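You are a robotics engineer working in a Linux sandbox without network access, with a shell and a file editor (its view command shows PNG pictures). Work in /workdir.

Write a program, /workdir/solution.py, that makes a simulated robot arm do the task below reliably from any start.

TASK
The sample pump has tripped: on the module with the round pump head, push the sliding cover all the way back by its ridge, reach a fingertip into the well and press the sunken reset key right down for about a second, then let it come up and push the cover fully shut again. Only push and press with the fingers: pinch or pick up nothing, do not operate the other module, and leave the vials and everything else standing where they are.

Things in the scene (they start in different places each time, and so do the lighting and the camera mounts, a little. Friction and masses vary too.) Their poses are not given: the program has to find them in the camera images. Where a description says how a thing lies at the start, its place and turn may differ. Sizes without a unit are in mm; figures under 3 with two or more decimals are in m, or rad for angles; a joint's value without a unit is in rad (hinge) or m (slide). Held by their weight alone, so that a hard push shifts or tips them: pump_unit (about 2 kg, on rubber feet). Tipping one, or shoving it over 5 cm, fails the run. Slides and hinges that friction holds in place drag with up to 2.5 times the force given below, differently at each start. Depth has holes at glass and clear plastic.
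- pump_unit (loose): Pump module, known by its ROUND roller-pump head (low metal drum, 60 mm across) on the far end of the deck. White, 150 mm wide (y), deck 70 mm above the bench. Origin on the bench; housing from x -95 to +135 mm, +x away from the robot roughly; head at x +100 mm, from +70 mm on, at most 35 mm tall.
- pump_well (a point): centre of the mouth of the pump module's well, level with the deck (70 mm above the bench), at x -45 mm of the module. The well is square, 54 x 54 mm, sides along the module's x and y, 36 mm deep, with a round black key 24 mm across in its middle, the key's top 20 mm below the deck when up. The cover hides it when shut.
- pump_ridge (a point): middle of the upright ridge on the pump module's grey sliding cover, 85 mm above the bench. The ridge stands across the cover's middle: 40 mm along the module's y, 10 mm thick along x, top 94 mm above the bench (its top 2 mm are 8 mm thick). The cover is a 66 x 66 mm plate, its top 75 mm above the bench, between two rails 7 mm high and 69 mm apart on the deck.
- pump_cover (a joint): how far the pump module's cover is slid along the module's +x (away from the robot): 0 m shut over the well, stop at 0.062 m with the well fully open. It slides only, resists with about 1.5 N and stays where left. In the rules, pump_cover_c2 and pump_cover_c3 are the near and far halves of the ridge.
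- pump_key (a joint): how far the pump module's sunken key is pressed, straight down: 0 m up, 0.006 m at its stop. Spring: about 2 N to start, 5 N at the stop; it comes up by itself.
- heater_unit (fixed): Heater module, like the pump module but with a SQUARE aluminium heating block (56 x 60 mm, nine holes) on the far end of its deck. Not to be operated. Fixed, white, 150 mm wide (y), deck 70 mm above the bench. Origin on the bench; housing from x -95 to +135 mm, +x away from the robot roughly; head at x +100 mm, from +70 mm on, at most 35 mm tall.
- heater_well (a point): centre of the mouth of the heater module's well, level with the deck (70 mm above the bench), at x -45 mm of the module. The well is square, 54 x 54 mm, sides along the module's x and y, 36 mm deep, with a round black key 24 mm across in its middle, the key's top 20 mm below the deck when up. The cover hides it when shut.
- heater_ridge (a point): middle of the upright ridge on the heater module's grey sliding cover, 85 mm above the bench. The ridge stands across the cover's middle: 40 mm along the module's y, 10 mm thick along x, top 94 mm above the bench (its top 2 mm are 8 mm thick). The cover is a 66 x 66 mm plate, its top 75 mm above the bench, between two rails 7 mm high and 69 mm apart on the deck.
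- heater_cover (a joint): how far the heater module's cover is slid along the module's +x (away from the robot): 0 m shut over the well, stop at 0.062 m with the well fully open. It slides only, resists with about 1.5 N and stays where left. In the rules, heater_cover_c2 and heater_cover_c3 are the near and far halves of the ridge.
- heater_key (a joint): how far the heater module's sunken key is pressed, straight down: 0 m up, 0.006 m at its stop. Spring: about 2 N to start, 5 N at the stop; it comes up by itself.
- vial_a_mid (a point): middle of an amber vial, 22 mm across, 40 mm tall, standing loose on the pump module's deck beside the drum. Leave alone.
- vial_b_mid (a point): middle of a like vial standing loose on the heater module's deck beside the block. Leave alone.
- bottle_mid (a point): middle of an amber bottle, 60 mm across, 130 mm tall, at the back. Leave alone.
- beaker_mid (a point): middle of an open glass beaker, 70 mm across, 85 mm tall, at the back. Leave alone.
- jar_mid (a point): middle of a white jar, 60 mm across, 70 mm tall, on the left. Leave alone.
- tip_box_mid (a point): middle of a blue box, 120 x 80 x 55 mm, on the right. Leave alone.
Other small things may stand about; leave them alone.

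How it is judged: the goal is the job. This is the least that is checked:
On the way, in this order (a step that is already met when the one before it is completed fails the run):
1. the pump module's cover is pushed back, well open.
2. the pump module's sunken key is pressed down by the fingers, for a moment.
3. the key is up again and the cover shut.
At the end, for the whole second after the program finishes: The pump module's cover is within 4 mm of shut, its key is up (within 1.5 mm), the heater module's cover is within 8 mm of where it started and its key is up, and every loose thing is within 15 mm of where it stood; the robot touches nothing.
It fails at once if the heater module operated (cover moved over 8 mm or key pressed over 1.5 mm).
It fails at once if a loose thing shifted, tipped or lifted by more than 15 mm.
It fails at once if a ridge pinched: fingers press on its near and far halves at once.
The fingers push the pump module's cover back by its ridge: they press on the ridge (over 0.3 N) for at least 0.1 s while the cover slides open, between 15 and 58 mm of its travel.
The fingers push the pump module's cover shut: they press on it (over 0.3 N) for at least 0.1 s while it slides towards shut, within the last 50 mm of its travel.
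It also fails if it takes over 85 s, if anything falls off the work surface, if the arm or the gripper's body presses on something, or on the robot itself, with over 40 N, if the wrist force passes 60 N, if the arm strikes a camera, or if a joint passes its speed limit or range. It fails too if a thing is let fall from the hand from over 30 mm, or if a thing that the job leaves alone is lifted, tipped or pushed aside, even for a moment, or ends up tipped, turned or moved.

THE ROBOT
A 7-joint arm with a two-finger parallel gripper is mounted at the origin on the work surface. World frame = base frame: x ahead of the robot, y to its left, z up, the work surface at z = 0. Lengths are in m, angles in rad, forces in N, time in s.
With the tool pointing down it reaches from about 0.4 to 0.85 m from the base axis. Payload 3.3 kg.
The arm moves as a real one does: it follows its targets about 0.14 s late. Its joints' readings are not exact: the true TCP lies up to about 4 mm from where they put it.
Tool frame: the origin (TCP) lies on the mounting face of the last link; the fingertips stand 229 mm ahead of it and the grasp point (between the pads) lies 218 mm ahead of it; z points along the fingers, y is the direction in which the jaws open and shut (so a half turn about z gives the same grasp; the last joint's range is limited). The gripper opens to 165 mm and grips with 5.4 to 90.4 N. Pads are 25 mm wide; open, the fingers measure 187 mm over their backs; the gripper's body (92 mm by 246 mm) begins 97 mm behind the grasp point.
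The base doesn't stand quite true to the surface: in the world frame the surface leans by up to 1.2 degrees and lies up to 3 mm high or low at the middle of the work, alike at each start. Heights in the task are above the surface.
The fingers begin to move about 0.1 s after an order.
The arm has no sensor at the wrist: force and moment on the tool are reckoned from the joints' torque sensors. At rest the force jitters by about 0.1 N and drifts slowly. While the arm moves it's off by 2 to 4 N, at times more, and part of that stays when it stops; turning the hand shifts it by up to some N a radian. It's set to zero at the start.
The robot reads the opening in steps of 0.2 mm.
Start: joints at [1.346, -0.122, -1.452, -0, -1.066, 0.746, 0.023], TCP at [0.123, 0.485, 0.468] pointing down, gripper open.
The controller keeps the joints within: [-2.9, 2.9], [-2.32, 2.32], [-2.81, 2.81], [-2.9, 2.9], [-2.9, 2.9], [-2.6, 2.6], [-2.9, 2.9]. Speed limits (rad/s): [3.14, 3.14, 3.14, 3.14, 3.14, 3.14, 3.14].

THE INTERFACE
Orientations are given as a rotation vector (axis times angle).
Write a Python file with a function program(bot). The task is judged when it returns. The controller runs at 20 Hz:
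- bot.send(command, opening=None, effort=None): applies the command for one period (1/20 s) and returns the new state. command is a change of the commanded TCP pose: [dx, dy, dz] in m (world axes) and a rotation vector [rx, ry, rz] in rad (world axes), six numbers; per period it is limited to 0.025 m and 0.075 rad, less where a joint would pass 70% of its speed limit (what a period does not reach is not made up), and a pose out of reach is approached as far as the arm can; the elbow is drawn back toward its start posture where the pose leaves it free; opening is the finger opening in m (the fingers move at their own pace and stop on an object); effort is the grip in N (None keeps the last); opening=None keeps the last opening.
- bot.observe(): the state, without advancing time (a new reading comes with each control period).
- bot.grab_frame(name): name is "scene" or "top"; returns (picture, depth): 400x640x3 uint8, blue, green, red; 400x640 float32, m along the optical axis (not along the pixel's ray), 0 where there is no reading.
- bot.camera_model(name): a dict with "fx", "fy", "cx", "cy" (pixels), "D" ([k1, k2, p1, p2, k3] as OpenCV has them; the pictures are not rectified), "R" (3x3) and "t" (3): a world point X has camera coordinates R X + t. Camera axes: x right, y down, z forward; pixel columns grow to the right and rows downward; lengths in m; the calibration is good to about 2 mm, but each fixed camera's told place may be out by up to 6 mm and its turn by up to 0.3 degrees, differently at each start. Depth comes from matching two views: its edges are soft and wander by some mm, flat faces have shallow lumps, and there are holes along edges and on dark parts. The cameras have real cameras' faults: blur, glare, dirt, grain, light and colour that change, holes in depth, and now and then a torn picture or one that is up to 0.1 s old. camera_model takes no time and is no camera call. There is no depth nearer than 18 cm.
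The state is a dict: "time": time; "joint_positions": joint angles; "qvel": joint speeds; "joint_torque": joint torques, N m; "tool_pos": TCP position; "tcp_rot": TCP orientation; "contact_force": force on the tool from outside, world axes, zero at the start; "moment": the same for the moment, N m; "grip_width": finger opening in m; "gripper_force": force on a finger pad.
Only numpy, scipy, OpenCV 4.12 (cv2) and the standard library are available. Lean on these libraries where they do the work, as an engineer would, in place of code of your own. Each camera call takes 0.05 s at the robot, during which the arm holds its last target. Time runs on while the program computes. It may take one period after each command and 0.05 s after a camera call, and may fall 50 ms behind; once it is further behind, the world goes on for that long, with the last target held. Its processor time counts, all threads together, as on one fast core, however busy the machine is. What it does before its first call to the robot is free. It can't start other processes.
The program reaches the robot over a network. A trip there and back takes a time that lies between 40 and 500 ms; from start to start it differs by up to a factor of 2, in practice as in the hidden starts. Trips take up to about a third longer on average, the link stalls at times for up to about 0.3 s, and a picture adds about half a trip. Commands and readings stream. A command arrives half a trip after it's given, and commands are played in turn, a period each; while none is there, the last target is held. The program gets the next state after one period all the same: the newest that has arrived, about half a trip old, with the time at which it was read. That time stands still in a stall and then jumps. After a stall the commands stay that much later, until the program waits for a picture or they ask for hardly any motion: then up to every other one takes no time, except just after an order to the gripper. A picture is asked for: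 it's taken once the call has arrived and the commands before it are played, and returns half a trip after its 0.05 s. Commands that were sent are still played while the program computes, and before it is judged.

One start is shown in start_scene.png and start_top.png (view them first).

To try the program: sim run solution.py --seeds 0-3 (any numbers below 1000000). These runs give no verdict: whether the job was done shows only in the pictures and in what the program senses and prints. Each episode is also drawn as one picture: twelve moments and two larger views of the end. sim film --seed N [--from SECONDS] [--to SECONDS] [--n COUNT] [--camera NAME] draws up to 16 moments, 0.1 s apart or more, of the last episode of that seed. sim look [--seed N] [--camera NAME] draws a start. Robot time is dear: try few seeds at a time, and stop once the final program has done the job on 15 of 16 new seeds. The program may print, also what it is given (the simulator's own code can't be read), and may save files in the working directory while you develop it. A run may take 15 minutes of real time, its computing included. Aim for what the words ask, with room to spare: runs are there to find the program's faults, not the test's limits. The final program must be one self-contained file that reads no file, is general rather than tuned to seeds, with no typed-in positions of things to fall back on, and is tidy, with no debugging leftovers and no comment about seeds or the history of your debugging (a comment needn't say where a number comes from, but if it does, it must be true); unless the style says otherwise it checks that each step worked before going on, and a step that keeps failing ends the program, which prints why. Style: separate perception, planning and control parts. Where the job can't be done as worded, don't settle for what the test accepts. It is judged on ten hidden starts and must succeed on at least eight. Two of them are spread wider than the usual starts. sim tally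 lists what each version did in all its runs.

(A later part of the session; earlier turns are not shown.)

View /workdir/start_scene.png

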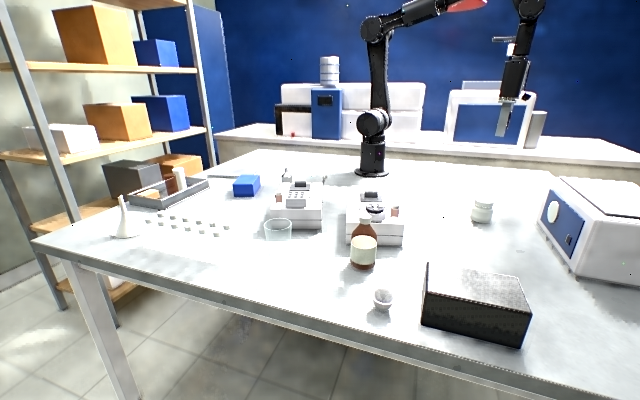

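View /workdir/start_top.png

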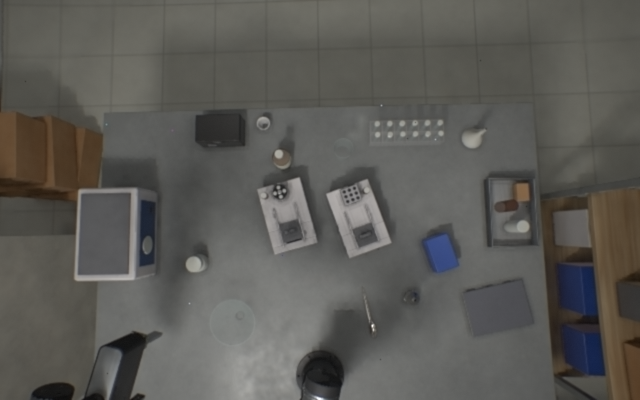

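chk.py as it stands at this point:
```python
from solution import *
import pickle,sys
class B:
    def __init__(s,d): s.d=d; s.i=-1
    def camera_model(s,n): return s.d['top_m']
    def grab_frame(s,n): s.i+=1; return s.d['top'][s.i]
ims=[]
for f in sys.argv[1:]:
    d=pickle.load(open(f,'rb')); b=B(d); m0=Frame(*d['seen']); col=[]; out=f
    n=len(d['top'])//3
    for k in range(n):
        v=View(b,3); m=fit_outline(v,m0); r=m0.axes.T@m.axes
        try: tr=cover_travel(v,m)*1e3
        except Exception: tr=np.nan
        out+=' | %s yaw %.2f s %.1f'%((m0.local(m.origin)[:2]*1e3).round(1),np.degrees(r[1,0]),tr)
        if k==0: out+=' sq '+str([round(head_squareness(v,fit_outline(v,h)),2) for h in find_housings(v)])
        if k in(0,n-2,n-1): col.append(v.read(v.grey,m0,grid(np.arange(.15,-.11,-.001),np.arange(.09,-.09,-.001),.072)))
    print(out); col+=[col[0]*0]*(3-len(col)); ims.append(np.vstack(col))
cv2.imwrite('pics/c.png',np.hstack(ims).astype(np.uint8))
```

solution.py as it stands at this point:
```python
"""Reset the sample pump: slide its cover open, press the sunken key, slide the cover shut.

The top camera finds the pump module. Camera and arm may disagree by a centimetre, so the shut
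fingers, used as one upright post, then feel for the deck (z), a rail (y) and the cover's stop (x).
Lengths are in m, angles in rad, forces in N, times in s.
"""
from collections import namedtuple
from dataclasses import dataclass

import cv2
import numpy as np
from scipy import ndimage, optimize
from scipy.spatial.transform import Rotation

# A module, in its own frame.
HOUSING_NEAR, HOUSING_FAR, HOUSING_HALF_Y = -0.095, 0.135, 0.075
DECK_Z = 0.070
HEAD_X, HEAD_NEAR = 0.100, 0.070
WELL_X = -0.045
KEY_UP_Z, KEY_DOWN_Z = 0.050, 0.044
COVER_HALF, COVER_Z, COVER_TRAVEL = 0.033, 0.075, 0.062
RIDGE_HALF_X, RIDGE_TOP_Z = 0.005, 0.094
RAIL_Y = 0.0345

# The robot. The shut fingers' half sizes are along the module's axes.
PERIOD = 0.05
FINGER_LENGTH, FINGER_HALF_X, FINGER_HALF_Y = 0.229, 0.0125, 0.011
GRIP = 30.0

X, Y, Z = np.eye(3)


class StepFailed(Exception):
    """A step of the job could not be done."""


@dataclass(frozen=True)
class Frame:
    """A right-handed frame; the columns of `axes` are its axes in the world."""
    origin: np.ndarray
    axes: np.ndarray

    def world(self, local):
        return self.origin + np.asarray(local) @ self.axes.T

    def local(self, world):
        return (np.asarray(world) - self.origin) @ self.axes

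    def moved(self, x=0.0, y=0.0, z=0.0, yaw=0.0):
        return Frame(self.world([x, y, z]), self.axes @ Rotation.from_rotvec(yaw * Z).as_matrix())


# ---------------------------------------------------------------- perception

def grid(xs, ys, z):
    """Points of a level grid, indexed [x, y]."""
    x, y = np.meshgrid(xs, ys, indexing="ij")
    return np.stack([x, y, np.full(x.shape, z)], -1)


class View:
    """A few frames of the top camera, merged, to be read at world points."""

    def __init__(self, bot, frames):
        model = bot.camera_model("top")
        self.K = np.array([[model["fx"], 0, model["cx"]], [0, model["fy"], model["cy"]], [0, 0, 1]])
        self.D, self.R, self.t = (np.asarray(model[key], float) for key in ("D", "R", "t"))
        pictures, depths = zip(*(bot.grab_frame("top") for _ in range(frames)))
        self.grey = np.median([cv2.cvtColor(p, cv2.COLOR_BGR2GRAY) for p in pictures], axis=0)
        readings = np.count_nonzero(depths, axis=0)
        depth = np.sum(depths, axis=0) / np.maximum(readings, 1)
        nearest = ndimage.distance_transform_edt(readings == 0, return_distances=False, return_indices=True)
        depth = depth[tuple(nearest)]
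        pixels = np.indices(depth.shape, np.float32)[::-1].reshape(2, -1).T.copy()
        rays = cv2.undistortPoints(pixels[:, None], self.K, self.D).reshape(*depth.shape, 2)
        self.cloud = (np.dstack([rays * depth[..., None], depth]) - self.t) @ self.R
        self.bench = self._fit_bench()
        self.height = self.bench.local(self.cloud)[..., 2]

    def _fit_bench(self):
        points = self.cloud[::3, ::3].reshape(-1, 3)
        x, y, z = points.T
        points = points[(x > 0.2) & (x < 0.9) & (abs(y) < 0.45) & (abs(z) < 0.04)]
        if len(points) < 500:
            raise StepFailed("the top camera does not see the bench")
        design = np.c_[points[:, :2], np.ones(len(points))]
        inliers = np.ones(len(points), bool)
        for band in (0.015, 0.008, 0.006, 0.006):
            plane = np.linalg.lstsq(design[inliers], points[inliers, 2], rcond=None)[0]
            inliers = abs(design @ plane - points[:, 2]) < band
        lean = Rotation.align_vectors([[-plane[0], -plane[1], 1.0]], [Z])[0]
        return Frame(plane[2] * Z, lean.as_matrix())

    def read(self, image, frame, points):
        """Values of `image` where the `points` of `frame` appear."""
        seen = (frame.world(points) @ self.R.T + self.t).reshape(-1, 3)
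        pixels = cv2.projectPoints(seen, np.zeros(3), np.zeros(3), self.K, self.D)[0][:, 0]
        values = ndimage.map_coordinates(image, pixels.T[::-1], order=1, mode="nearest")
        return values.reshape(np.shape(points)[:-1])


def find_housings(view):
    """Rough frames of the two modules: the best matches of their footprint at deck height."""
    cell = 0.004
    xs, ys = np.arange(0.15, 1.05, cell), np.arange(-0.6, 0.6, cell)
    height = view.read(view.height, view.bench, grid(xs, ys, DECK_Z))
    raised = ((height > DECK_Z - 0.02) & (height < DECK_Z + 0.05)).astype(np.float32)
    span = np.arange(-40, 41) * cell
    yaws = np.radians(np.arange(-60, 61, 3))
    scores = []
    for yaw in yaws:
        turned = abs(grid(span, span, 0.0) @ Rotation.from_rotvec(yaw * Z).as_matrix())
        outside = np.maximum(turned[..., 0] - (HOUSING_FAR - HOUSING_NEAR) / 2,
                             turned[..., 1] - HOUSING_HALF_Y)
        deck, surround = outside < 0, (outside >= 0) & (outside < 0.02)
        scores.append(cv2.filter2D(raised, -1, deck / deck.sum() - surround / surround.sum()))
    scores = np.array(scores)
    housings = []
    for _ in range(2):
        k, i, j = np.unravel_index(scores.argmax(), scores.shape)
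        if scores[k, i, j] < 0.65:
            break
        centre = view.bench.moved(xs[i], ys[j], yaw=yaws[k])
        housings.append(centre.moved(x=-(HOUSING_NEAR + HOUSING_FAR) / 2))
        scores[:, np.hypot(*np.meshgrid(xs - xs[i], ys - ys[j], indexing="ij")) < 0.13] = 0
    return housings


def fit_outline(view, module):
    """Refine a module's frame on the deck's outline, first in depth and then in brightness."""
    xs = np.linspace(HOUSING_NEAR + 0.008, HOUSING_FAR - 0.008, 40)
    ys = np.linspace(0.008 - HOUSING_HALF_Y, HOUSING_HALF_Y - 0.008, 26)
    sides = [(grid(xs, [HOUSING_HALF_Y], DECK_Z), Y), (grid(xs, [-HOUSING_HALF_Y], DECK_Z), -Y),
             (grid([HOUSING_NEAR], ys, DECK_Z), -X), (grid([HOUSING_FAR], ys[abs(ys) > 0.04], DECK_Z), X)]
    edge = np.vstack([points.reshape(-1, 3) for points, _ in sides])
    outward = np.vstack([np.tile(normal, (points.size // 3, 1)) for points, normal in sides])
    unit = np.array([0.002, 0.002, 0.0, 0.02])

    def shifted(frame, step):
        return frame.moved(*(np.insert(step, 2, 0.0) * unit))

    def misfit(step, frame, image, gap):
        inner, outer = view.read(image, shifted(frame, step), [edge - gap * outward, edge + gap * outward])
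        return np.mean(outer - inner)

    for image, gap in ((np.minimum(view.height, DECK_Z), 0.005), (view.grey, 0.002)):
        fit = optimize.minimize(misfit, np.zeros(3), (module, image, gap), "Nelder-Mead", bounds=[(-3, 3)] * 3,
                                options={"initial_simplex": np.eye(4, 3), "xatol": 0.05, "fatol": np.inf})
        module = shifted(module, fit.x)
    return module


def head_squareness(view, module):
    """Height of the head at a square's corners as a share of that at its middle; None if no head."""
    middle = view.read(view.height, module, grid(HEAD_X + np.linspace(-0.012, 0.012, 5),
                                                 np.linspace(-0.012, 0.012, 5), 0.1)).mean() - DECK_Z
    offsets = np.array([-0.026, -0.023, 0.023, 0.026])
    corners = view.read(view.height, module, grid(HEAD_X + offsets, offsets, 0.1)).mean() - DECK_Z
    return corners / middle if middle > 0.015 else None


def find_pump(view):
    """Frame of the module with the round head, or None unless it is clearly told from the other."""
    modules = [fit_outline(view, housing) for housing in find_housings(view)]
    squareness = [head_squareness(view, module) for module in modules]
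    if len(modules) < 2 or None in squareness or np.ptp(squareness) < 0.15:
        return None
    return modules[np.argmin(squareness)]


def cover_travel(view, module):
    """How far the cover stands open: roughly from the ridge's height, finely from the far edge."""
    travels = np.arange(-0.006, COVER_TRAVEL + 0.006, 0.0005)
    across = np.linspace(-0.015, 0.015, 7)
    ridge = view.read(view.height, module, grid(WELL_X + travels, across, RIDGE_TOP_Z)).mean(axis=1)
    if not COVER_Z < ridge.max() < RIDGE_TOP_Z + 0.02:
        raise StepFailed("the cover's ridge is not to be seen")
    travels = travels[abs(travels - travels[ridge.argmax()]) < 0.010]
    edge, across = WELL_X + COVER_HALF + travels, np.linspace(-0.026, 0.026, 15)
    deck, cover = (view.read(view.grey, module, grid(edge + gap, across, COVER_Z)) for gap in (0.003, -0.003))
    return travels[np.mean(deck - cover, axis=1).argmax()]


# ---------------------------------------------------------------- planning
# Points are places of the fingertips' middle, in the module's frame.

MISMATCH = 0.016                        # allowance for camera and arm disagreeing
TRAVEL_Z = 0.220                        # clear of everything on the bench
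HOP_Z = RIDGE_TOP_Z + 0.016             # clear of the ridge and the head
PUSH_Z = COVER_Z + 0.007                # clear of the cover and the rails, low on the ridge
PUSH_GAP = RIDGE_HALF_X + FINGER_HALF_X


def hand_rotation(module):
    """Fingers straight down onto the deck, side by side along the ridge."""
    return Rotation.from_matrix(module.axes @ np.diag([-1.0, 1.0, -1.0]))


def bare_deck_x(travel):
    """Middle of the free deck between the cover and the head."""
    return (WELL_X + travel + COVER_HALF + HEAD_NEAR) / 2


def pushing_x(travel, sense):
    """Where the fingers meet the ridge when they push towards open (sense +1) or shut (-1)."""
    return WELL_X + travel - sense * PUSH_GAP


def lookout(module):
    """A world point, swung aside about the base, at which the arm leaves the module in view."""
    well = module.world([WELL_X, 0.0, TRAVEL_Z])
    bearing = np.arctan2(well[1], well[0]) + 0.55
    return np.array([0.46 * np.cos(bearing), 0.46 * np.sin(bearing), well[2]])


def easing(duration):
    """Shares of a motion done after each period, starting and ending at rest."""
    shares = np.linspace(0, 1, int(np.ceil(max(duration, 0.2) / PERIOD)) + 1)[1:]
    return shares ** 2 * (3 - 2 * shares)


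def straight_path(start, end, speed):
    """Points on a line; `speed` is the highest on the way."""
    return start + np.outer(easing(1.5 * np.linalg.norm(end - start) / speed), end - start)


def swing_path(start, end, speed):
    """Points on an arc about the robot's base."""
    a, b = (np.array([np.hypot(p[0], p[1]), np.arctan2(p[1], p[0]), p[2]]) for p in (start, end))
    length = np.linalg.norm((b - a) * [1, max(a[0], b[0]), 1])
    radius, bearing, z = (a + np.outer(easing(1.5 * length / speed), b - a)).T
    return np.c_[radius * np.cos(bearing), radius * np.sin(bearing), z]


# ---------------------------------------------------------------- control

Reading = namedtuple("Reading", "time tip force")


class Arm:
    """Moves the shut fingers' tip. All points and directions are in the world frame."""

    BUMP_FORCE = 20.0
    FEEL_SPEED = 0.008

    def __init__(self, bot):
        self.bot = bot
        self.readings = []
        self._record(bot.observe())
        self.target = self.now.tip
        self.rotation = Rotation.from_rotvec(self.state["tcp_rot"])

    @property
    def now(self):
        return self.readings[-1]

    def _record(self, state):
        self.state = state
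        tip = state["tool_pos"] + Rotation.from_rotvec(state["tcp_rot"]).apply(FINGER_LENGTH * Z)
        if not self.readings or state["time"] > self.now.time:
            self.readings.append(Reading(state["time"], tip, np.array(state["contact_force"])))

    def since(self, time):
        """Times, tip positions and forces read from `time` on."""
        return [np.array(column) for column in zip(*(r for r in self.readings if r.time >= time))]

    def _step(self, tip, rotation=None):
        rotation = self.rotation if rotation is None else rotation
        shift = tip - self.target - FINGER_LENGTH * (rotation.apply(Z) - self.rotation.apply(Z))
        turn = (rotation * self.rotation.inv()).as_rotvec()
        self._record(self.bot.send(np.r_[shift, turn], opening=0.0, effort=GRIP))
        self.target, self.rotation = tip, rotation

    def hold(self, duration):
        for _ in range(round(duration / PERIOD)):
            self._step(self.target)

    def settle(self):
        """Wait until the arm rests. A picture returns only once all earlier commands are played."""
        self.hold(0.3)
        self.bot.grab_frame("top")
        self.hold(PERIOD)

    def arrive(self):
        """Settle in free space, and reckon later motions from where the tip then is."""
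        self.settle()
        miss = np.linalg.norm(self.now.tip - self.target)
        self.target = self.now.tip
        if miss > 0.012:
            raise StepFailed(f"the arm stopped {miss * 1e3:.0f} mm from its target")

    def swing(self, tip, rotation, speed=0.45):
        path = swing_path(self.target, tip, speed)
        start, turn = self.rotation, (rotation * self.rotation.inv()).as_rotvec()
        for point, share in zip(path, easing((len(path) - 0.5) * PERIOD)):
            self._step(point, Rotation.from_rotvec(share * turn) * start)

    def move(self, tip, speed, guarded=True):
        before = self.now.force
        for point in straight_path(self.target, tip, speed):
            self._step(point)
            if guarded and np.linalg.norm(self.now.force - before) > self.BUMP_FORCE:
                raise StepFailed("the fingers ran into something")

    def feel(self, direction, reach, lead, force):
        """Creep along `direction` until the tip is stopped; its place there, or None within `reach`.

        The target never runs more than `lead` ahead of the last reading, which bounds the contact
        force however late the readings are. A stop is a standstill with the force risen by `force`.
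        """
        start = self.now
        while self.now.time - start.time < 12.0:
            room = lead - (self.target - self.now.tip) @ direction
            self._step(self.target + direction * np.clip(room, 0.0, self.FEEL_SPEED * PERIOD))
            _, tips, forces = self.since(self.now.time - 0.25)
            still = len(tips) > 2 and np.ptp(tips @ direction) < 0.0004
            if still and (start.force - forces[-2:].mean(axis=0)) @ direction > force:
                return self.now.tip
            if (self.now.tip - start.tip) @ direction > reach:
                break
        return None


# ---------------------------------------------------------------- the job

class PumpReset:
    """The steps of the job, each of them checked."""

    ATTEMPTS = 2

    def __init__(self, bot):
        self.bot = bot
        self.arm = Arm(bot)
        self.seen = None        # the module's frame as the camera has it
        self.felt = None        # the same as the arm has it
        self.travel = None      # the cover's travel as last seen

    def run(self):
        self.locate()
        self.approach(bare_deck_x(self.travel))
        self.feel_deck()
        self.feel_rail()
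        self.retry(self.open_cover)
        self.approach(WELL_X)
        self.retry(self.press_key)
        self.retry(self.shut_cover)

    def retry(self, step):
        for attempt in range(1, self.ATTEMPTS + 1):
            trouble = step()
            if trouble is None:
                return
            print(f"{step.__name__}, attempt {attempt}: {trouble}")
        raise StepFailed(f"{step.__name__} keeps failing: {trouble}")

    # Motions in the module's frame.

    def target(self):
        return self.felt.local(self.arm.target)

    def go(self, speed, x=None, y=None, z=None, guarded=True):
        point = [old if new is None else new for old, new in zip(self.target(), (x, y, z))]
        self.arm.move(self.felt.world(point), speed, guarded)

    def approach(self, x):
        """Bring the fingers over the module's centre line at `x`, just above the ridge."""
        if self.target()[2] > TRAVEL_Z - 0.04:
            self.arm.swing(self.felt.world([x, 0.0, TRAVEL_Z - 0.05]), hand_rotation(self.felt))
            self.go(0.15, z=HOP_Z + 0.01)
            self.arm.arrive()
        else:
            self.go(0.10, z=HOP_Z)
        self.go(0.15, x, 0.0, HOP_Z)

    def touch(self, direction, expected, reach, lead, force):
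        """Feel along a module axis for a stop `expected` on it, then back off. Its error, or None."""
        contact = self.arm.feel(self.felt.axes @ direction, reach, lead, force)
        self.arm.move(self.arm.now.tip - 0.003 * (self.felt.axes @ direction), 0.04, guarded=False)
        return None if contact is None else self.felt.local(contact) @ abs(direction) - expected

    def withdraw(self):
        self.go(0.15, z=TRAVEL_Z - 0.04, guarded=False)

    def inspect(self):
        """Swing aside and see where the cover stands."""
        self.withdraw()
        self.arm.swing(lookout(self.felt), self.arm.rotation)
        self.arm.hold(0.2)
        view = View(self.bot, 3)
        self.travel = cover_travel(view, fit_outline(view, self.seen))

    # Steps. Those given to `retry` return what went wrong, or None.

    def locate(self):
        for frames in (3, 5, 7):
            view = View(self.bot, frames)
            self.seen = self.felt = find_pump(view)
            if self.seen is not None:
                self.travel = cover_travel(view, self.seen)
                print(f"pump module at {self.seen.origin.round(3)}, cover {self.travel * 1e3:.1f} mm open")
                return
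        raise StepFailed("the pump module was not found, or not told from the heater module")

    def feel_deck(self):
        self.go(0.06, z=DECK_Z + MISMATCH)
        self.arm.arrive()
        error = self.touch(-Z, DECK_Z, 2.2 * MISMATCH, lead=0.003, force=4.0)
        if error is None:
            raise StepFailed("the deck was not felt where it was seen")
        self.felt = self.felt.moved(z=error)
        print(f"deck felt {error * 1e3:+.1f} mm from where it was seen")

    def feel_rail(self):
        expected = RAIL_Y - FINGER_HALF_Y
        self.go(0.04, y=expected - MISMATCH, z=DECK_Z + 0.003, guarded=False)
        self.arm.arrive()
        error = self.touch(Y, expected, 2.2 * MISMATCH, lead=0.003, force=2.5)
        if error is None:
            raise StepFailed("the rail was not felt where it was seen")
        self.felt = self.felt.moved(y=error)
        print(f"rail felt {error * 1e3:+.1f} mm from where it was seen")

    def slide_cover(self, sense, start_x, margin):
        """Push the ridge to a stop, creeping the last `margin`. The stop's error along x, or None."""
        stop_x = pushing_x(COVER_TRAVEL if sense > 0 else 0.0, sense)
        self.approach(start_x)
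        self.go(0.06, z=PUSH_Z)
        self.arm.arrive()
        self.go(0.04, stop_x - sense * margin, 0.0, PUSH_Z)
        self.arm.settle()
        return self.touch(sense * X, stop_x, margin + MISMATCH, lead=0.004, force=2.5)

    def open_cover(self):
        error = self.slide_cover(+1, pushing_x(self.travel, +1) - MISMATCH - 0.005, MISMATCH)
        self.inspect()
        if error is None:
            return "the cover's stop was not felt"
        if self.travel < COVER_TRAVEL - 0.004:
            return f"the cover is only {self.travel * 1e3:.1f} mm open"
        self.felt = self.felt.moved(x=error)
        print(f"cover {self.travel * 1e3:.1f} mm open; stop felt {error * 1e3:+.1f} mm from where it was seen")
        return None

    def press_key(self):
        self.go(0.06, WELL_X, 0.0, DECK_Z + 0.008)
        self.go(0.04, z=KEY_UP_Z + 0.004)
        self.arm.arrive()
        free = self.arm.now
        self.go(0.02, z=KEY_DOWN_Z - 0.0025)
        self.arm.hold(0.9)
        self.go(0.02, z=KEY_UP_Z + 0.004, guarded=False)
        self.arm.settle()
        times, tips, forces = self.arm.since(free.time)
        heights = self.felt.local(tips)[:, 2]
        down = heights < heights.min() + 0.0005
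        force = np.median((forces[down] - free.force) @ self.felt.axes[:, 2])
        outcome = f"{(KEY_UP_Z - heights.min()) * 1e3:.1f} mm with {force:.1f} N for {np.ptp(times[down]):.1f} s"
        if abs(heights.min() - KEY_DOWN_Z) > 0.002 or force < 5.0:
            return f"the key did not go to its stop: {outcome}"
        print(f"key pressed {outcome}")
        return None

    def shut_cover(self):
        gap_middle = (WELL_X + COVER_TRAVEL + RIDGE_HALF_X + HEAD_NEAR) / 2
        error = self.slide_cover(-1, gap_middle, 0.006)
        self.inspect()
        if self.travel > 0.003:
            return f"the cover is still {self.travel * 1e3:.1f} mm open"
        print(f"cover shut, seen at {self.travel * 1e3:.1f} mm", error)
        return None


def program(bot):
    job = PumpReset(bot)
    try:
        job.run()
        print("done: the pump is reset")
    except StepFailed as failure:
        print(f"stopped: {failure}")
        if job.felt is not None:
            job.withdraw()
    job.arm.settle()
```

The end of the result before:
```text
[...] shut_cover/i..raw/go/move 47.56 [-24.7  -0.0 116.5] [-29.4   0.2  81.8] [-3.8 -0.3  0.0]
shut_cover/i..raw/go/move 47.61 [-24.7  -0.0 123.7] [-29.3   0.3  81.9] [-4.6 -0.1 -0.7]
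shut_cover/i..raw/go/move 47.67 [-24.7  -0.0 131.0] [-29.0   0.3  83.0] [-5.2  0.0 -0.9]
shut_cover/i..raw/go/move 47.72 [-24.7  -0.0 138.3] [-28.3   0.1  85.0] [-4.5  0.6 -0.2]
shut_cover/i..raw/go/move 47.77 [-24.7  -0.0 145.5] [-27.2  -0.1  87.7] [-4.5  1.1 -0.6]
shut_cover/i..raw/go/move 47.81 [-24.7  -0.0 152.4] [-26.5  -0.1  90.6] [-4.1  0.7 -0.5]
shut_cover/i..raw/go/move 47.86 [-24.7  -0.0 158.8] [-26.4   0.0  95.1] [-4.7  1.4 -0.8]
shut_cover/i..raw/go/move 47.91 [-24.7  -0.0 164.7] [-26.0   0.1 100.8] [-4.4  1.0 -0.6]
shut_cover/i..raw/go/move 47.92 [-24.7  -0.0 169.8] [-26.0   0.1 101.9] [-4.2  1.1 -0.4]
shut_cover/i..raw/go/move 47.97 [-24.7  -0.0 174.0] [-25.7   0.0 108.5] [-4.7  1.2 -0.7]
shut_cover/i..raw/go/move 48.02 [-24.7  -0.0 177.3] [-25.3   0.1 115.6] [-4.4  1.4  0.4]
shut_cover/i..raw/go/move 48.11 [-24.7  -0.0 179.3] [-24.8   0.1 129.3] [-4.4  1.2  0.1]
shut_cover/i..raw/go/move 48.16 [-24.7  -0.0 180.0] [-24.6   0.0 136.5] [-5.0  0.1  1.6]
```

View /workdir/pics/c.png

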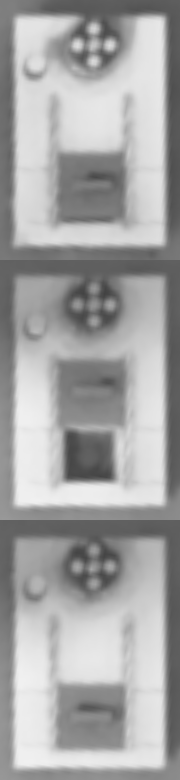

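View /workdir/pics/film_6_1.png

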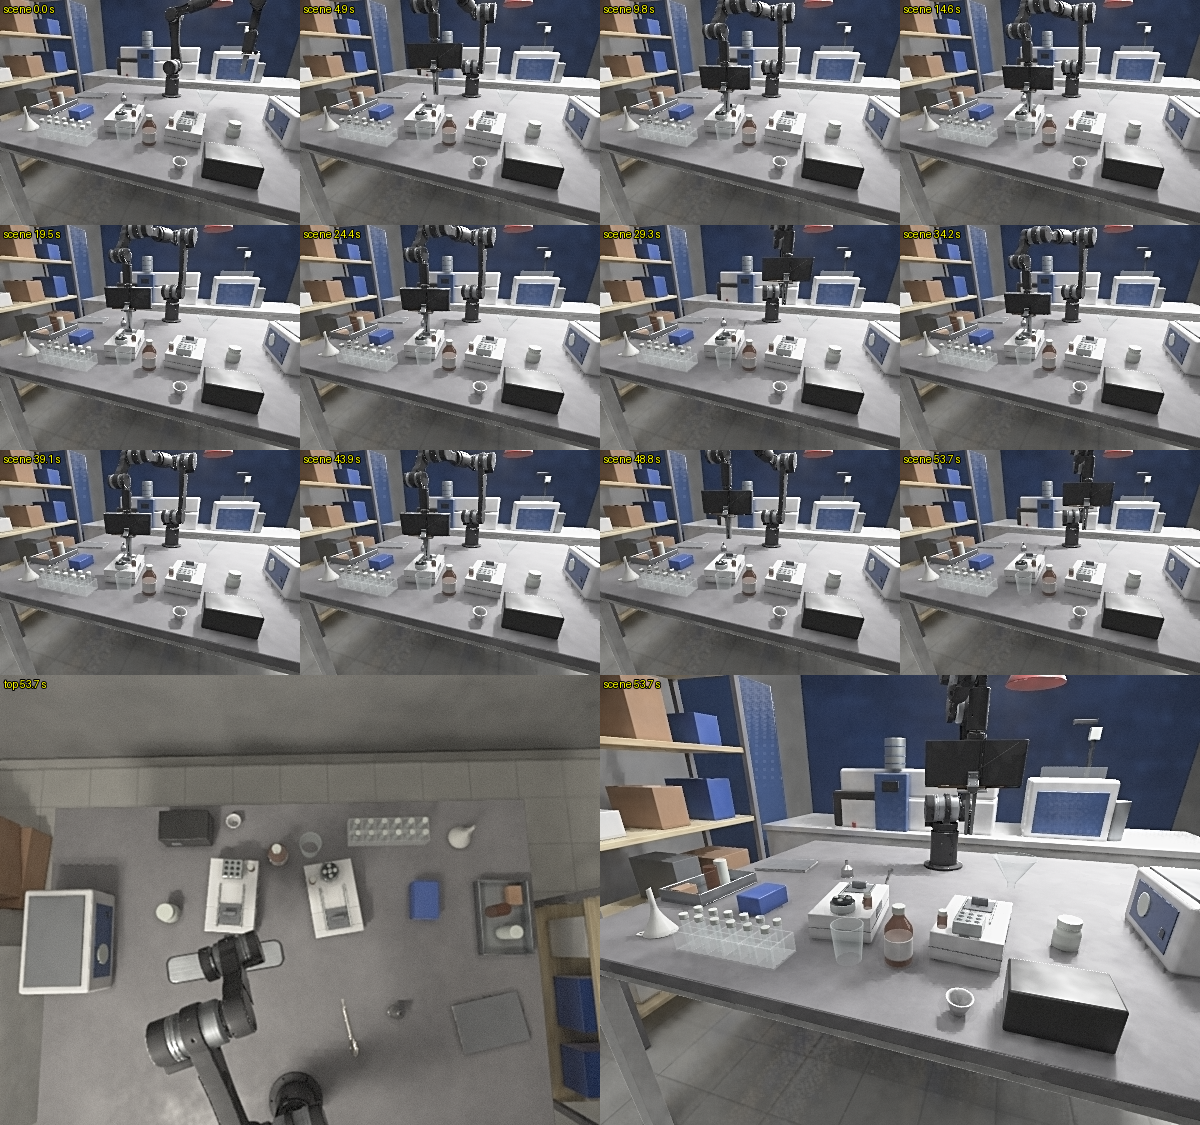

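```bash
cd /workdir; python3 - <<'E'
s=open('solution.py').read()
def rep(a,b):
    global s
    assert s.count(a)==1,a
    s=s.replace(a,b)
rep('''fingers, used as one upright post, then feel for the deck (z), a rail (y) and the cover's stop (x).
''','''fingers, used as one upright post, then lightly touch the deck (z), a rail (y) and the drum (x).
The cover is checked with the camera after each push, the key by its travel and force.
''')
rep('''MISMATCH = 0.016 ''','''MISMATCH = 0.018 ''')
rep('''PUSH_Z = COVER_Z + 0.007                # clear of the cover and the rails, low on the ridge
PUSH_GAP = RIDGE_HALF_X + FINGER_HALF_X
''','''SKIM_Z = DECK_Z + 0.003                 # clear of the deck, below the rails' tops
OVER_KEY_Z = KEY_UP_Z + 0.004
PRESS_Z = KEY_DOWN_Z - 0.002            # the arm yields, and so leans on the key's stop
''')
a=s.index('def pushing_x'); b=s.index('def lookout')
s=s[:a]+'''def push_stroke(travel, goal):
    """Start and end of the push that takes the cover from `travel` to its stop at `goal`.

    The stroke sinks a little, so that friction on the ridge holds the loose module down.
    """
    sense = 1.0 if goal > COVER_TRAVEL / 2 else -1.0
    behind = WELL_X - sense * (RIDGE_HALF_X + FINGER_HALF_X)
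    run_up, overrun = 0.010, 0.001
    return (np.array([behind + travel - sense * run_up, 0.0, COVER_Z + 0.011]),
            np.array([behind + goal + sense * overrun, 0.0, COVER_Z + 0.005]))


'''+s[b:]
rep('''    FEEL_SPEED = 0.008
''','''    FEEL_SPEED, FEEL_LEAD, FEEL_FORCE = 0.008, 0.003, 2.0
''')
a=s.index('    def feel(self'); 
s=s[:a]+'''    def feel(self, direction, reach):
        """Creep along `direction` until the tip is stopped; its place there, or None within `reach`.

        The target never runs more than FEEL_LEAD ahead of the last reading, which bounds the
        contact force however late the readings are.
        """
        start = self.now
        while self.now.time - start.time < 14.0 and (self.now.tip - start.tip) @ direction < reach:
            room = self.FEEL_LEAD - (self.target - self.now.tip) @ direction
            self._step(self.target + direction * np.clip(room, 0.0, self.FEEL_SPEED * PERIOD))
            if self._stopped(direction, start.time):
                return self.now.tip
        return None

    def _stopped(self, direction, start_time):
        """Whether the tip stands still, with more force against it than when it last moved."""
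        times, tips, forces = self.since(start_time)
        progress, resistance = tips @ direction, -forces @ direction
        recent = times > times[-1] - 0.25
        if recent.sum() < 3 or np.ptp(progress[recent]) > 0.0005:
            return False
        moving = resistance[progress < progress[-1] - 0.0005][-8:]
        baseline = np.median(moving) if len(moving) else resistance[0]
        return resistance[-2:].mean() - baseline > self.FEEL_FORCE


# ---------------------------------------------------------------- the job

class PumpReset:
    """The steps of the job, each of them checked."""

    ATTEMPTS = 2

    def __init__(self, bot):
        self.bot = bot
        self.arm = Arm(bot)
        self.seen = None        # the module's frame as the camera has it
        self.felt = None        # the same as the arm has it
        self.travel = None      # the cover's travel as last seen
        self.aside = True       # whether the hand is away from the module

    def run(self):
        self.locate()
        self.calibrate()
        self.retry("opening the cover", lambda: self.push_cover(COVER_TRAVEL))
        self.retry("pressing the key", self.press_key)
        self.retry("shutting the cover", lambda: self.push_cover(0.0))

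    def retry(self, name, step):
        for _ in range(self.ATTEMPTS):
            worked, outcome = step()
            print(f"{name}: {outcome}" + ("" if worked else " (not good enough)"))
            if worked:
                return
        raise StepFailed(f"{name} failed {self.ATTEMPTS} times")

    # Motions in the module's frame.

    def go(self, speed, x=None, y=None, z=None, guarded=True):
        """Move in a line; coordinates that are not given stay as they are."""
        point = [old if new is None else new for old, new in zip(self.felt.local(self.arm.target), (x, y, z))]
        self.arm.move(self.felt.world(point), speed, guarded)

    def approach(self, x):
        """Bring the fingers over the module's centre line at `x`, just above the ridge."""
        if self.aside:
            self.aside = False
            self.arm.swing(self.felt.world([x, 0.0, CLEAR_Z]), hand_rotation(self.felt))
            self.go(0.15, z=HOP_Z + 0.01)
            self.arm.arrive()
        else:
            self.go(0.10, z=HOP_Z)
        self.go(0.15, x, 0.0, HOP_Z)

    def withdraw(self):
        if not self.aside:
            self.go(0.15, z=CLEAR_Z, guarded=False)

    def touch(self, name, direction, expected):
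        """Feel along a module axis for a face, and shift the arm's frame by the error found."""
        self.arm.arrive()
        contact = self.arm.feel(self.felt.axes @ direction, 2 * MISMATCH)
        self.arm.move(self.arm.now.tip - 0.004 * (self.felt.axes @ direction), 0.04, guarded=False)
        if contact is None:
            raise StepFailed(f"the {name} was not felt where it was seen")
        error = self.felt.local(contact) @ abs(direction) - expected
        self.felt = self.felt.moved(*(error * abs(direction)))
        print(f"{name} felt {error * 1e3:+.1f} mm from where it was seen")

    def inspect(self):
        """Swing aside and see where the cover stands, and whether the module has crept."""
        self.withdraw()
        self.arm.swing(lookout(self.felt), self.arm.rotation)
        self.aside = True
        self.arm.hold(0.2)
        view = View(self.bot, 3)
        module = fit_outline(view, self.seen)
        self.felt = self.felt.moved(*self.seen.local(module.origin))
        self.seen, self.travel = module, cover_travel(view, module)

    # Steps. Those given to `retry` return whether they worked, and what was measured.

    def locate(self):
        for frames in (3, 5, 7):
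            view = View(self.bot, frames)
            self.seen = self.felt = find_pump(view)
            if self.seen is not None:
                self.travel = cover_travel(view, self.seen)
                print(f"pump module at {self.seen.origin.round(3)}, cover {self.travel * 1e3:.1f} mm open")
                return
        raise StepFailed("the pump module was not found, or not told from the heater module")

    def calibrate(self):
        at_rail, at_drum = RAIL_Y - FINGER_HALF_Y, HEAD_NEAR - FINGER_HALF_X
        self.approach(bare_deck_x(self.travel))
        self.go(0.06, z=DECK_Z + MISMATCH)
        self.touch("deck", -Z, DECK_Z)
        self.go(0.04, y=at_rail - MISMATCH, z=SKIM_Z, guarded=False)
        self.touch("rail", Y, at_rail)
        self.go(0.06, at_drum - MISMATCH, 0.0, SKIM_Z)
        self.touch("drum", X, at_drum)

    def push_cover(self, goal):
        start, end = push_stroke(self.travel, goal)
        self.approach(start[0])
        self.go(0.06, *start)
        self.arm.arrive()
        self.go(0.035, *end)
        self.arm.settle()
        self.go(0.04, x=end[0] + 0.005 * np.sign(start[0] - end[0]), guarded=False)
        self.inspect()
        shortfall = goal - self.travel
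        worked = abs(shortfall) <= 0.0025
        if not worked:
            self.felt = self.felt.moved(x=np.clip(shortfall, -0.004, 0.004))
        return worked, f"seen {self.travel * 1e3:.1f} mm open"

    def press_key(self):
        self.approach(WELL_X)
        self.go(0.06, z=DECK_Z + 0.008)
        self.go(0.04, z=OVER_KEY_Z)
        self.arm.arrive()
        free = self.arm.now
        self.go(0.02, z=PRESS_Z)
        self.arm.hold(0.7)
        self.go(0.02, z=OVER_KEY_Z, guarded=False)
        self.arm.arrive()
        times, tips, forces = self.arm.since(free.time)
        heights = self.felt.local(tips)[:, 2]
        down = heights < heights.min() + 0.0005
        force = np.median((forces[down] - free.force) @ self.felt.axes[:, 2])
        rising = (times > times[down][-1]) & (heights > 0.0455) & (heights < 0.049)
        print(((forces[rising] - forces[-1]) @ self.felt.axes[:, 2]).round(1))
        worked = abs(heights.min() - KEY_DOWN_Z) < 0.0015 and force > 4.0
        return worked, f"{(KEY_UP_Z - heights.min()) * 1e3:.1f} mm down, {force:.1f} N, {np.ptp(times[down]):.1f} s"


def program(bot):
    job = PumpReset(bot)
    try:
        job.run()
        print("done: the pump is reset")
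    except StepFailed as failure:
        print(f"stopped: {failure}")
        job.withdraw()
        job.arm.settle()
'''
rep('''HOP_Z = RIDGE''','''CLEAR_Z = 0.175                         # clear of the modules and their neighbours
HOP_Z = RIDGE''')
open('solution.py','w').write(s)
E
mkdir -p old; mv data/r_* old/; cat solution.py wrap.py > dev.py; sim run dev.py --seeds 0-3; python3 chk.py data/r_*
```

View /workdir/pics/c.png

```text
seed 0: ran (48.18 s, 0.24 s of it while the program computed)
  peaks (forces smoothed over 0.04 s; joint_speed as a share of its limit): {'wrist_N': 14.15, 'joint_speed': 0.28}
  printed:
    pump module at [0.506 0.106 0.002], cover 8.5 mm open
    deck felt +1.5 mm from where it was seen
    rail felt +0.1 mm from where it was seen
    drum felt -2.6 mm from where it was seen
    opening the cover: seen 61.5 mm open
    [2.6 1.9 1.4]
    pressing the key: 6.4 mm down, 12.6 N, 1.3 s
    shutting the cover: seen -1.5 mm open
    done: the pump is reset
    data/r_1799217443231.pkl
seed 1: ran (55.08 s, 0.2 s of it while the program computed)
  peaks (forces smoothed over 0.04 s; joint_speed as a share of its limit): {'wrist_N': 11.57, 'joint_speed': 0.23}
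  printed:
    pump module at [ 0.597 -0.124 -0.001], cover 9.5 mm open
    deck felt +5.1 mm from where it was seen
    rail felt -9.8 mm from where it was seen
    drum felt +6.4 mm from where it was seen
    opening the cover: seen 62.5 mm open
    [2.8 2.2]
    pressing the key: 6.3 mm down, 9.8 N, 1.1 s
    shutting the cover: seen 0.5 mm open
    done: the pump is reset
    data/r_1799217458465.pkl
seed 2: ran (52.48 s, 0.25 s of it while the program computed)
  peaks (forces smoothed over 0.04 s; joint_speed as a share of its limit): {'wrist_N': 12.83, 'joint_speed': 0.23}
  printed:
    pump module at [0.613 0.161 0.003], cover 10.0 mm open
    deck felt +1.9 mm from where it was seen
    rail felt +0.7 mm from where it was seen
    drum felt -3.4 mm from where it was seen
    opening the cover: seen 62.0 mm open
    [4.6 4.1 3.3]
    pressing the key: 6.1 mm down, 12.9 N, 1.2 s
    shutting the cover: seen 0.0 mm open
    done: the pump is reset
    data/r_1799217450436.pkl
seed 3: ran (52.31 s, 0.26 s of it while the program computed)
  peaks (forces smoothed over 0.04 s; joint_speed as a share of its limit): {'wrist_N': 13.63, 'joint_speed': 0.24}
  printed:
    pump module at [ 0.582 -0.128  0.01 ], cover 11.0 mm open
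    deck felt -5.8 mm from where it was seen
    rail felt +2.8 mm from where it was seen
    drum felt +3.9 mm from where it was seen
    opening the cover: seen 61.0 mm open
    [3.  3.2 3.1]
    pressing the key: 6.3 mm down, 11.6 N, 1.3 s
    shutting the cover: seen 0.0 mm open
    done: the pump is reset
    data/r_1799217451887.pkl
seed 0 drawn, picture: /workdir/pics/film_10_0.png
seed 1 drawn, picture: /workdir/pics/film_10_1.png
seed 2 drawn, picture: /workdir/pics/film_10_2.png
seed 3 drawn, picture: /workdir/pics/film_10_3.png
4 run
data/r_1799217443231.pkl | [-0.2  0.2] yaw -0.20 s 8.5 sq [np.float64(0.1), np.float64(0.48)] | [ 0.  -0.1] yaw 0.03 s 61.5 | [-0. -0.] yaw -0.04 s -1.5
data/r_1799217450436.pkl | [-0.  0.] yaw 0.02 s 10.0 sq [np.float64(0.33), np.float64(-0.07)] | [-0. -0.] yaw 0.02 s 62.0 | [-0.1 -0. ] yaw 0.01 s 0.0
data/r_1799217451887.pkl | [-0.1 -0.1] yaw 0.04 s 11.0 sq [np.float64(0.38), np.float64(-0.14)] | [-0. -0.] yaw -0.00 s 61.0 | [-0. -0.] yaw -0.01 s 0.0
data/r_1799217458465.pkl | [ 0.3 -0.1] yaw 0.01 s 9.5 sq [np.float64(0.64), np.float64(0.04)] | [-0.1 -0. ] yaw 0.04 s 62.5 | [ 0.1 -0. ] yaw 0.01 s 0.5
```

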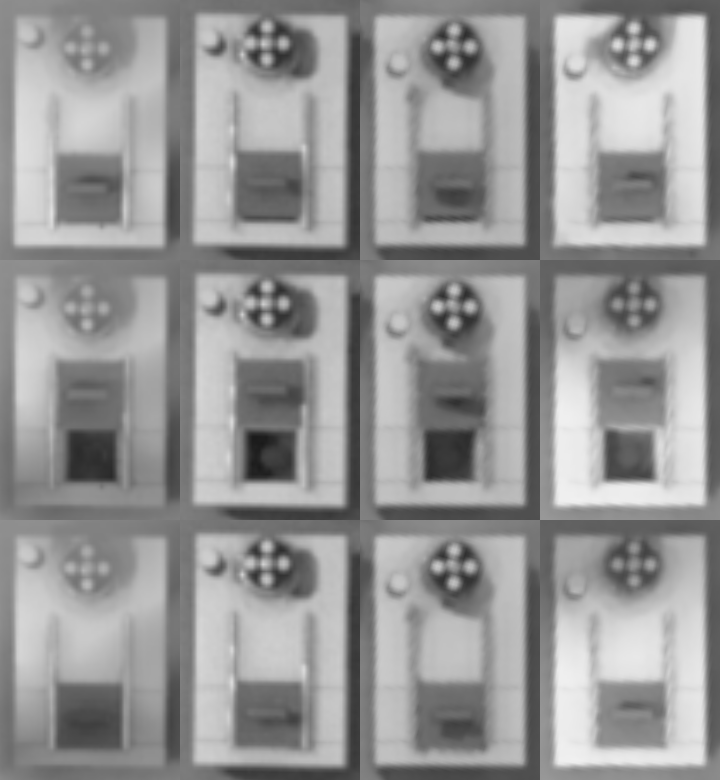

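```bash
cd /workdir; cat > ends.py <<'E'
import pickle,numpy as np,sys,itertools
from scipy.spatial.transform import Rotation as R
np.set_printoptions(precision=1,suppress=True,linewidth=200,floatmode='fixed')
for f in sys.argv[1:]:
  d=pickle.load(open(f,'rb')); o,A=d['felt']; print(f)
  G=[(k,list(g)) for k,g in itertools.groupby(d['log'],lambda e:e[0])]
  def arr(g): return np.array([(s['tool_pos']+R.from_rotvec(s['tcp_rot']).apply([0,0,.229])-o)@A*1e3 for _,_,s in g]),np.array([s['contact_force']@A for _,_,s in g])
  for i,(k,g) in enumerate(G):
    if k.endswith('push_cover/settle/hold'):
        t,F=arr(g); t0,F0=arr(G[i-1][1]); t1,F1=arr(G[i+1][1])
        print('  push tgt',(g[-1][1]-o)@A*1e3,'tip',t[-1],t1[-1],'F0',F0[0],'mid',np.median(F0[-15:],0)-F0[0],'end',F[-1]-F0[0],F1[-1]-F0[0],'zmin',t0[:,2].min().round(1))
    if k.endswith('feel'):
        t,F=arr(g); t1,F1=arr(G[i+1][1]+G[i+2][1][:6]); ax=np.argmax(np.ptp(t,axis=0))
        print('  feel',ax,'dur %.1f'%(len(g)/20),'free range %.1f %.1f'%((F[:-14,ax]-F[0,ax]).min(),(F[:-14,ax]-F[0,ax]).max()),'peak %.1f'%abs(F1[:,ax]-F[0,ax]).max())
E
python3 ends.py data/r_*
```

```text
data/r_1799217443231.pkl
  feel 2 dur 2.7 free range -0.3 0.4 peak 14.6
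  feel 1 dur 3.1 free range -0.3 0.8 peak 5.6
  feel 0 dur 2.6 free range -0.9 0.4 peak 6.9
  push tgt [ 0.3  0.1 80.0] tip [-1.1  1.4 80.0] [-1.1  1.3 80.0] F0 [ 6.0 -6.1 -0.5] mid [-4.9 -0.2  4.0] end [-6.6 -0.4  4.8] [-6.7 -0.4  4.7] zmin 80.5
  push tgt [-28.5  -0.0  80.0] tip [-28.0   0.0  80.0] [-28.0   0.0  80.0] F0 [ 5.8 -5.4 -0.3] mid [ 4.0 -1.0  3.2] end [ 6.0 -1.7  3.1] [ 6.1 -1.8  3.1] zmin 80.1
data/r_1799217450436.pkl
  feel 2 dur 3.0 free range -0.3 0.5 peak 13.1
  feel 1 dur 3.8 free range -0.4 0.7 peak 4.4
  feel 0 dur 3.1 free range -1.3 0.0 peak 7.2
  push tgt [ 0.5  0.0 80.0] tip [-0.8  0.6 79.9] [-0.8  0.6 79.9] F0 [-2.4 -1.3  1.2] mid [-2.8  0.3  1.5] end [-5.5 -0.5  3.0] [-5.5 -0.5  3.0] zmin 80.3
  push tgt [-28.5  -0.0  80.0] tip [-27.7   0.1  80.0] [-27.6   0.1  80.0] F0 [-2.1 -1.9  0.9] mid [3.9 0.5 1.4] end [5.2 1.3 0.7] [5.2 1.0 0.6] zmin 80.3
data/r_1799217451887.pkl
  feel 2 dur 3.8 free range -1.7 0.0 peak 12.1
  feel 1 dur 4.5 free range -0.9 1.1 peak 5.4
  feel 0 dur 3.4 free range -2.0 0.4 peak 7.7
  push tgt [ 0.5 -0.1 80.0] tip [-1.0  0.2 80.0] [-1.0  0.3 80.0] F0 [-0.5 -1.6 -1.0] mid [-2.8 -0.2  1.3] end [-6.7 -0.6  3.9] [-6.5 -0.7  3.9] zmin 80.2
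  push tgt [-28.6   0.0  80.0] tip [-27.9   0.1  80.0] [-28.0   0.2  79.9] F0 [-0.8 -2.2 -1.3] mid [ 2.7 -0.4  1.7] end [ 5.5 -0.5  1.7] [ 5.7 -0.4  1.8] zmin 80.1
data/r_1799217458465.pkl
  feel 2 dur 2.8 free range -0.1 0.6 peak 11.4
  feel 1 dur 2.5 free range -0.1 1.0 peak 4.5
  feel 0 dur 5.0 free range -0.6 0.7 peak 6.2
  push tgt [ 0.8 -0.1 80.0] tip [-0.5  0.0 80.1] [-0.5  0.0 80.0] F0 [-4.4  1.3  0.5] mid [-3.2 -0.0  1.2] end [-5.3  0.1  3.6] [-5.1  0.1  3.6] zmin 80.7
  push tgt [-28.6  -0.1  80.0] tip [-27.5   0.0  80.0] [-27.5  -0.0  80.1] F0 [-4.9  0.0  0.3] mid [3.6 0.7 2.3] end [5.3 1.0 1.7] [6.1 1.2 1.8] zmin 80.3
```

```bash
cd /workdir; python3 - <<'E'
s=open('solution.py').read()
def rep(a,b):
    global s
    assert s.count(a)==1,a
    s=s.replace(a,b)
rep("0.008, 0.003, 2.0","0.008, 0.003, 2.5")
rep("< 0.65:","< 0.55:")
rep('''        recent = times > times[-1] - 0.25
        if recent.sum() < 3 or np.ptp(progress[recent]) > 0.0005:
            return False
        moving = resistance[progress < progress[-1] - 0.0005][-8:]
        baseline = np.median(moving) if len(moving) else resistance[0]
''','''        recent = times > times[-1] - 0.3
        if progress[-1] - progress[0] < 0.001 or recent.sum() < 3 or np.ptp(progress[recent]) > 0.0005:
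            return False
        baseline = np.median(resistance[progress < progress[-1] - 0.0005][-8:])
''')
rep('''def push_stroke(travel, goal):
    """Start and end of the push that takes the cover from `travel` to its stop at `goal`.

    The stroke sinks a little, so that friction on the ridge holds the loose module down.
    """
    sense = 1.0 if goal > COVER_TRAVEL / 2 else -1.0
    behind = WELL_X - sense * (RIDGE_HALF_X + FINGER_HALF_X)
    run_up, overrun = 0.010, 0.001
    return (np.array([behind + travel - sense * run_up, 0.0, COVER_Z + 0.011]),
            np.array([behind + goal + sense * overrun, 0.0, COVER_Z + 0.005]))
''','''def push_stroke(travel, goal, sense):
    """Start and end of the push along `sense` * x that takes the cover from `travel` to `goal`.

    The stroke sinks a little, so that friction on the ridge holds the loose module down.
    """
    behind = WELL_X - sense * (RIDGE_HALF_X + FINGER_HALF_X)
    return (np.array([behind + travel - sense * RUN_UP, 0.0, COVER_Z + 0.011]),
            np.array([behind + goal + sense * OVERRUN, 0.0, COVER_Z + 0.005]))
''')
rep('''# the arm yields, and so leans on the key's stop
''','''# the arm yields, and so leans on the key's stop
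RUN_UP, OVERRUN = 0.010, 0.001          # a push starts short of the ridge and ends past the stop
''')
rep("self.push_cover(COVER_TRAVEL))","self.push_cover(COVER_TRAVEL, +1))")
rep("self.push_cover(0.0))","self.push_cover(0.0, -1))")
a=s.index("    def push_cover"); b=s.index("def program")
s=s[:a]+'''    def push_cover(self, goal, sense):
        start, end = push_stroke(self.travel, goal, sense)
        self.approach(start[0])
        self.go(0.06, *start)
        self.arm.arrive()
        self.go(0.035, *end)
        self.arm.settle()
        held_back = sense * (end - self.felt.local(self.arm.now.tip))[0]
        stop_felt = 0.4 * OVERRUN < held_back < 2.5 * OVERRUN
        self.go(0.04, x=end[0] - sense * 0.005, guarded=False)
        crept = self.inspect()
        shortfall = sense * (goal - self.travel)
        worked = shortfall <= (0.005 if stop_felt else 0.002)
        if not worked:
            self.felt = self.felt.moved(x=sense * min(shortfall, 0.004))
        return worked, (f"seen {self.travel * 1e3:.1f} mm open, fingers held back {held_back * 1e3:.1f} mm, "
                        f"module moved {crept * 1e3:.1f} mm")

    def press_key(self):
        self.approach(WELL_X)
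        self.go(0.06, z=DECK_Z + 0.008)
        self.go(0.04, z=OVER_KEY_Z)
        self.arm.arrive()
        start_time = self.arm.now.time
        self.go(0.02, z=PRESS_Z)
        self.arm.hold(0.6)
        self.go(0.012, z=OVER_KEY_Z, guarded=False)
        self.arm.arrive()

        times, tips, forces = self.arm.since(start_time)
        depths = KEY_UP_Z - self.felt.local(tips)[:, 2]
        loads = (forces - forces[-1]) @ self.felt.axes[:, 2]
        down = depths > depths.max() - 0.0005
        rising = (times > times[down][-1]) & (depths > 0.0005)
        at_stop = abs(depths.max() - (KEY_UP_Z - KEY_DOWN_Z)) < 0.0015 and np.median(loads[down]) > 4.0
        sprang_back = not rising.any() or np.median(loads[rising]) > 0.5
        return at_stop and sprang_back, (
            f"{depths.max() * 1e3:.1f} mm down with {np.median(loads[down]):.1f} N for "
            f"{np.ptp(times[down]):.1f} s" + ("" if sprang_back else ", but it did not spring back"))


'''+s[b:]
rep('''"""Swing aside and see where the cover stands, and whether the module has crept."""''','''"""Swing aside and see where the cover stands. Returns how far the module has crept."""''')
rep('''        self.felt = self.felt.moved(*self.seen.local(module.origin))
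        self.seen, self.travel = module, cover_travel(view, module)
''','''        creep = self.seen.local(module.origin)
        self.seen, self.felt = module, self.felt.moved(*creep)
        self.travel = cover_travel(view, module)
        return np.linalg.norm(creep)
''')
rep('''    unit = np.array([0.002, 0.002, 0.0, 0.02])

    def shifted(frame, step):
        return frame.moved(*(np.insert(step, 2, 0.0) * unit))
''','''
    def shifted(frame, step):
        return frame.moved(0.002 * step[0], 0.002 * step[1], yaw=0.02 * step[2])
''')
rep('''        self.state = state
''','')
rep('''        self._record(bot.observe())
        self.target = self.now.tip
        self.rotation = Rotation.from_rotvec(self.state["tcp_rot"])
''','''        state = bot.observe()
        self._record(state)
        self.target = self.now.tip
        self.rotation = Rotation.from_rotvec(state["tcp_rot"])
''')
open('solution.py','w').write(s)
E
sim run solution.py --seeds 100-105
```

```text
seed 100: ran (57.51 s, 0.19 s of it while the program computed)
  peaks (forces smoothed over 0.04 s; joint_speed as a share of its limit): {'wrist_N': 11.64, 'joint_speed': 0.2}
  printed:
    pump module at [0.66  0.115 0.002], cover 8.5 mm open
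    deck felt +3.1 mm from where it was seen
    rail felt +11.8 mm from where it was seen
    drum felt +2.1 mm from where it was seen
    opening the cover: seen 62.5 mm open, fingers held back 1.4 mm, module moved 0.2 mm
    pressing the key: 6.3 mm down with 9.7 N for 1.5 s
    shutting the cover: seen 1.0 mm open, fingers held back 0.9 mm, module moved 0.0 mm
    done: the pump is reset
seed 101: ran (53.74 s, 0.2 s of it while the program computed)
  peaks (forces smoothed over 0.04 s; joint_speed as a share of its limit): {'wrist_N': 15.57, 'joint_speed': 0.29}
  printed:
    pump module at [ 0.454 -0.208  0.002], cover 10.0 mm open
    deck felt +1.2 mm from where it was seen
    rail felt +1.2 mm from where it was seen
    drum felt +2.8 mm from where it was seen
    opening the cover: seen 62.5 mm open, fingers held back 1.4 mm, module moved 0.1 mm
    pressing the key: 6.1 mm down with 13.7 N for 1.5 s
    shutting the cover: seen 0.5 mm open, fingers held back 0.7 mm, module moved 0.0 mm
    done: the pump is reset
seed 102: ran (59.22 s, 0.26 s of it while the program computed)
  peaks (forces smoothed over 0.04 s; joint_speed as a share of its limit): {'wrist_N': 14.34, 'joint_speed': 0.25}
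  printed:
    pump module at [0.536 0.212 0.007], cover 4.5 mm open
    deck felt -3.7 mm from where it was seen
    rail felt -1.2 mm from where it was seen
    drum felt -0.6 mm from where it was seen
    opening the cover: seen 62.5 mm open, fingers held back 1.5 mm, module moved 0.1 mm
    pressing the key: 6.2 mm down with 13.2 N for 1.5 s
    shutting the cover: seen 1.0 mm open, fingers held back 0.7 mm, module moved 0.1 mm
    done: the pump is reset
seed 103: ran (54.35 s, 0.17 s of it while the program computed)
  peaks (forces smoothed over 0.04 s; joint_speed as a share of its limit): {'wrist_N': 14.25, 'joint_speed': 0.26}
  printed:
    pump module at [ 0.558 -0.054 -0.002], cover 6.5 mm open
    deck felt +5.9 mm from where it was seen
    rail felt -9.7 mm from where it was seen
    drum felt +1.9 mm from where it was seen
    opening the cover: seen 63.5 mm open, fingers held back 1.5 mm, module moved 0.5 mm
    pressing the key: 6.1 mm down with 14.1 N for 1.6 s
    shutting the cover: seen 0.5 mm open, fingers held back 1.0 mm, module moved 0.0 mm
    done: the pump is reset
seed 104: ran (53.41 s, 0.2 s of it while the program computed)
  peaks (forces smoothed over 0.04 s; joint_speed as a share of its limit): {'wrist_N': 14.08, 'joint_speed': 0.28}
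  printed:
    pump module at [ 0.489  0.148 -0.004], cover 4.5 mm open
    deck felt +7.9 mm from where it was seen
    rail felt +3.5 mm from where it was seen
    drum felt +8.4 mm from where it was seen
    opening the cover: seen 63.0 mm open, fingers held back 1.5 mm, module moved 0.1 mm
    pressing the key: 6.5 mm down with 10.5 N for 1.5 s
    shutting the cover: seen 1.0 mm open, fingers held back 0.5 mm, module moved 0.1 mm
    done: the pump is reset
seed 105: ran (54.68 s, 0.13 s of it while the program computed)
  peaks (forces smoothed over 0.04 s; joint_speed as a share of its limit): {'wrist_N': 13.2, 'joint_speed': 0.2}
  printed:
    pump module at [ 0.635  0.285 -0.002], cover 5.5 mm open
    deck felt +6.7 mm from where it was seen
    rail felt -6.8 mm from where it was seen
    drum felt -6.0 mm from where it was seen
    opening the cover: seen 61.5 mm open, fingers held back 1.3 mm, module moved 0.1 mm
    pressing the key: 6.0 mm down with 12.2 N for 1.5 s
    shutting the cover: seen -1.0 mm open, fingers held back 1.0 mm, module moved 0.1 mm
    done: the pump is reset
seed 100 drawn, picture: /workdir/pics/film_16_100.png
seed 101 drawn, picture: /workdir/pics/film_16_101.png
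seed 102 drawn, picture: /workdir/pics/film_16_102.png
seed 103 drawn, picture: /workdir/pics/film_16_103.png
seed 104 drawn, picture: /workdir/pics/film_16_104.png
seed 105 drawn, picture: /workdir/pics/film_16_105.png
6 run
```

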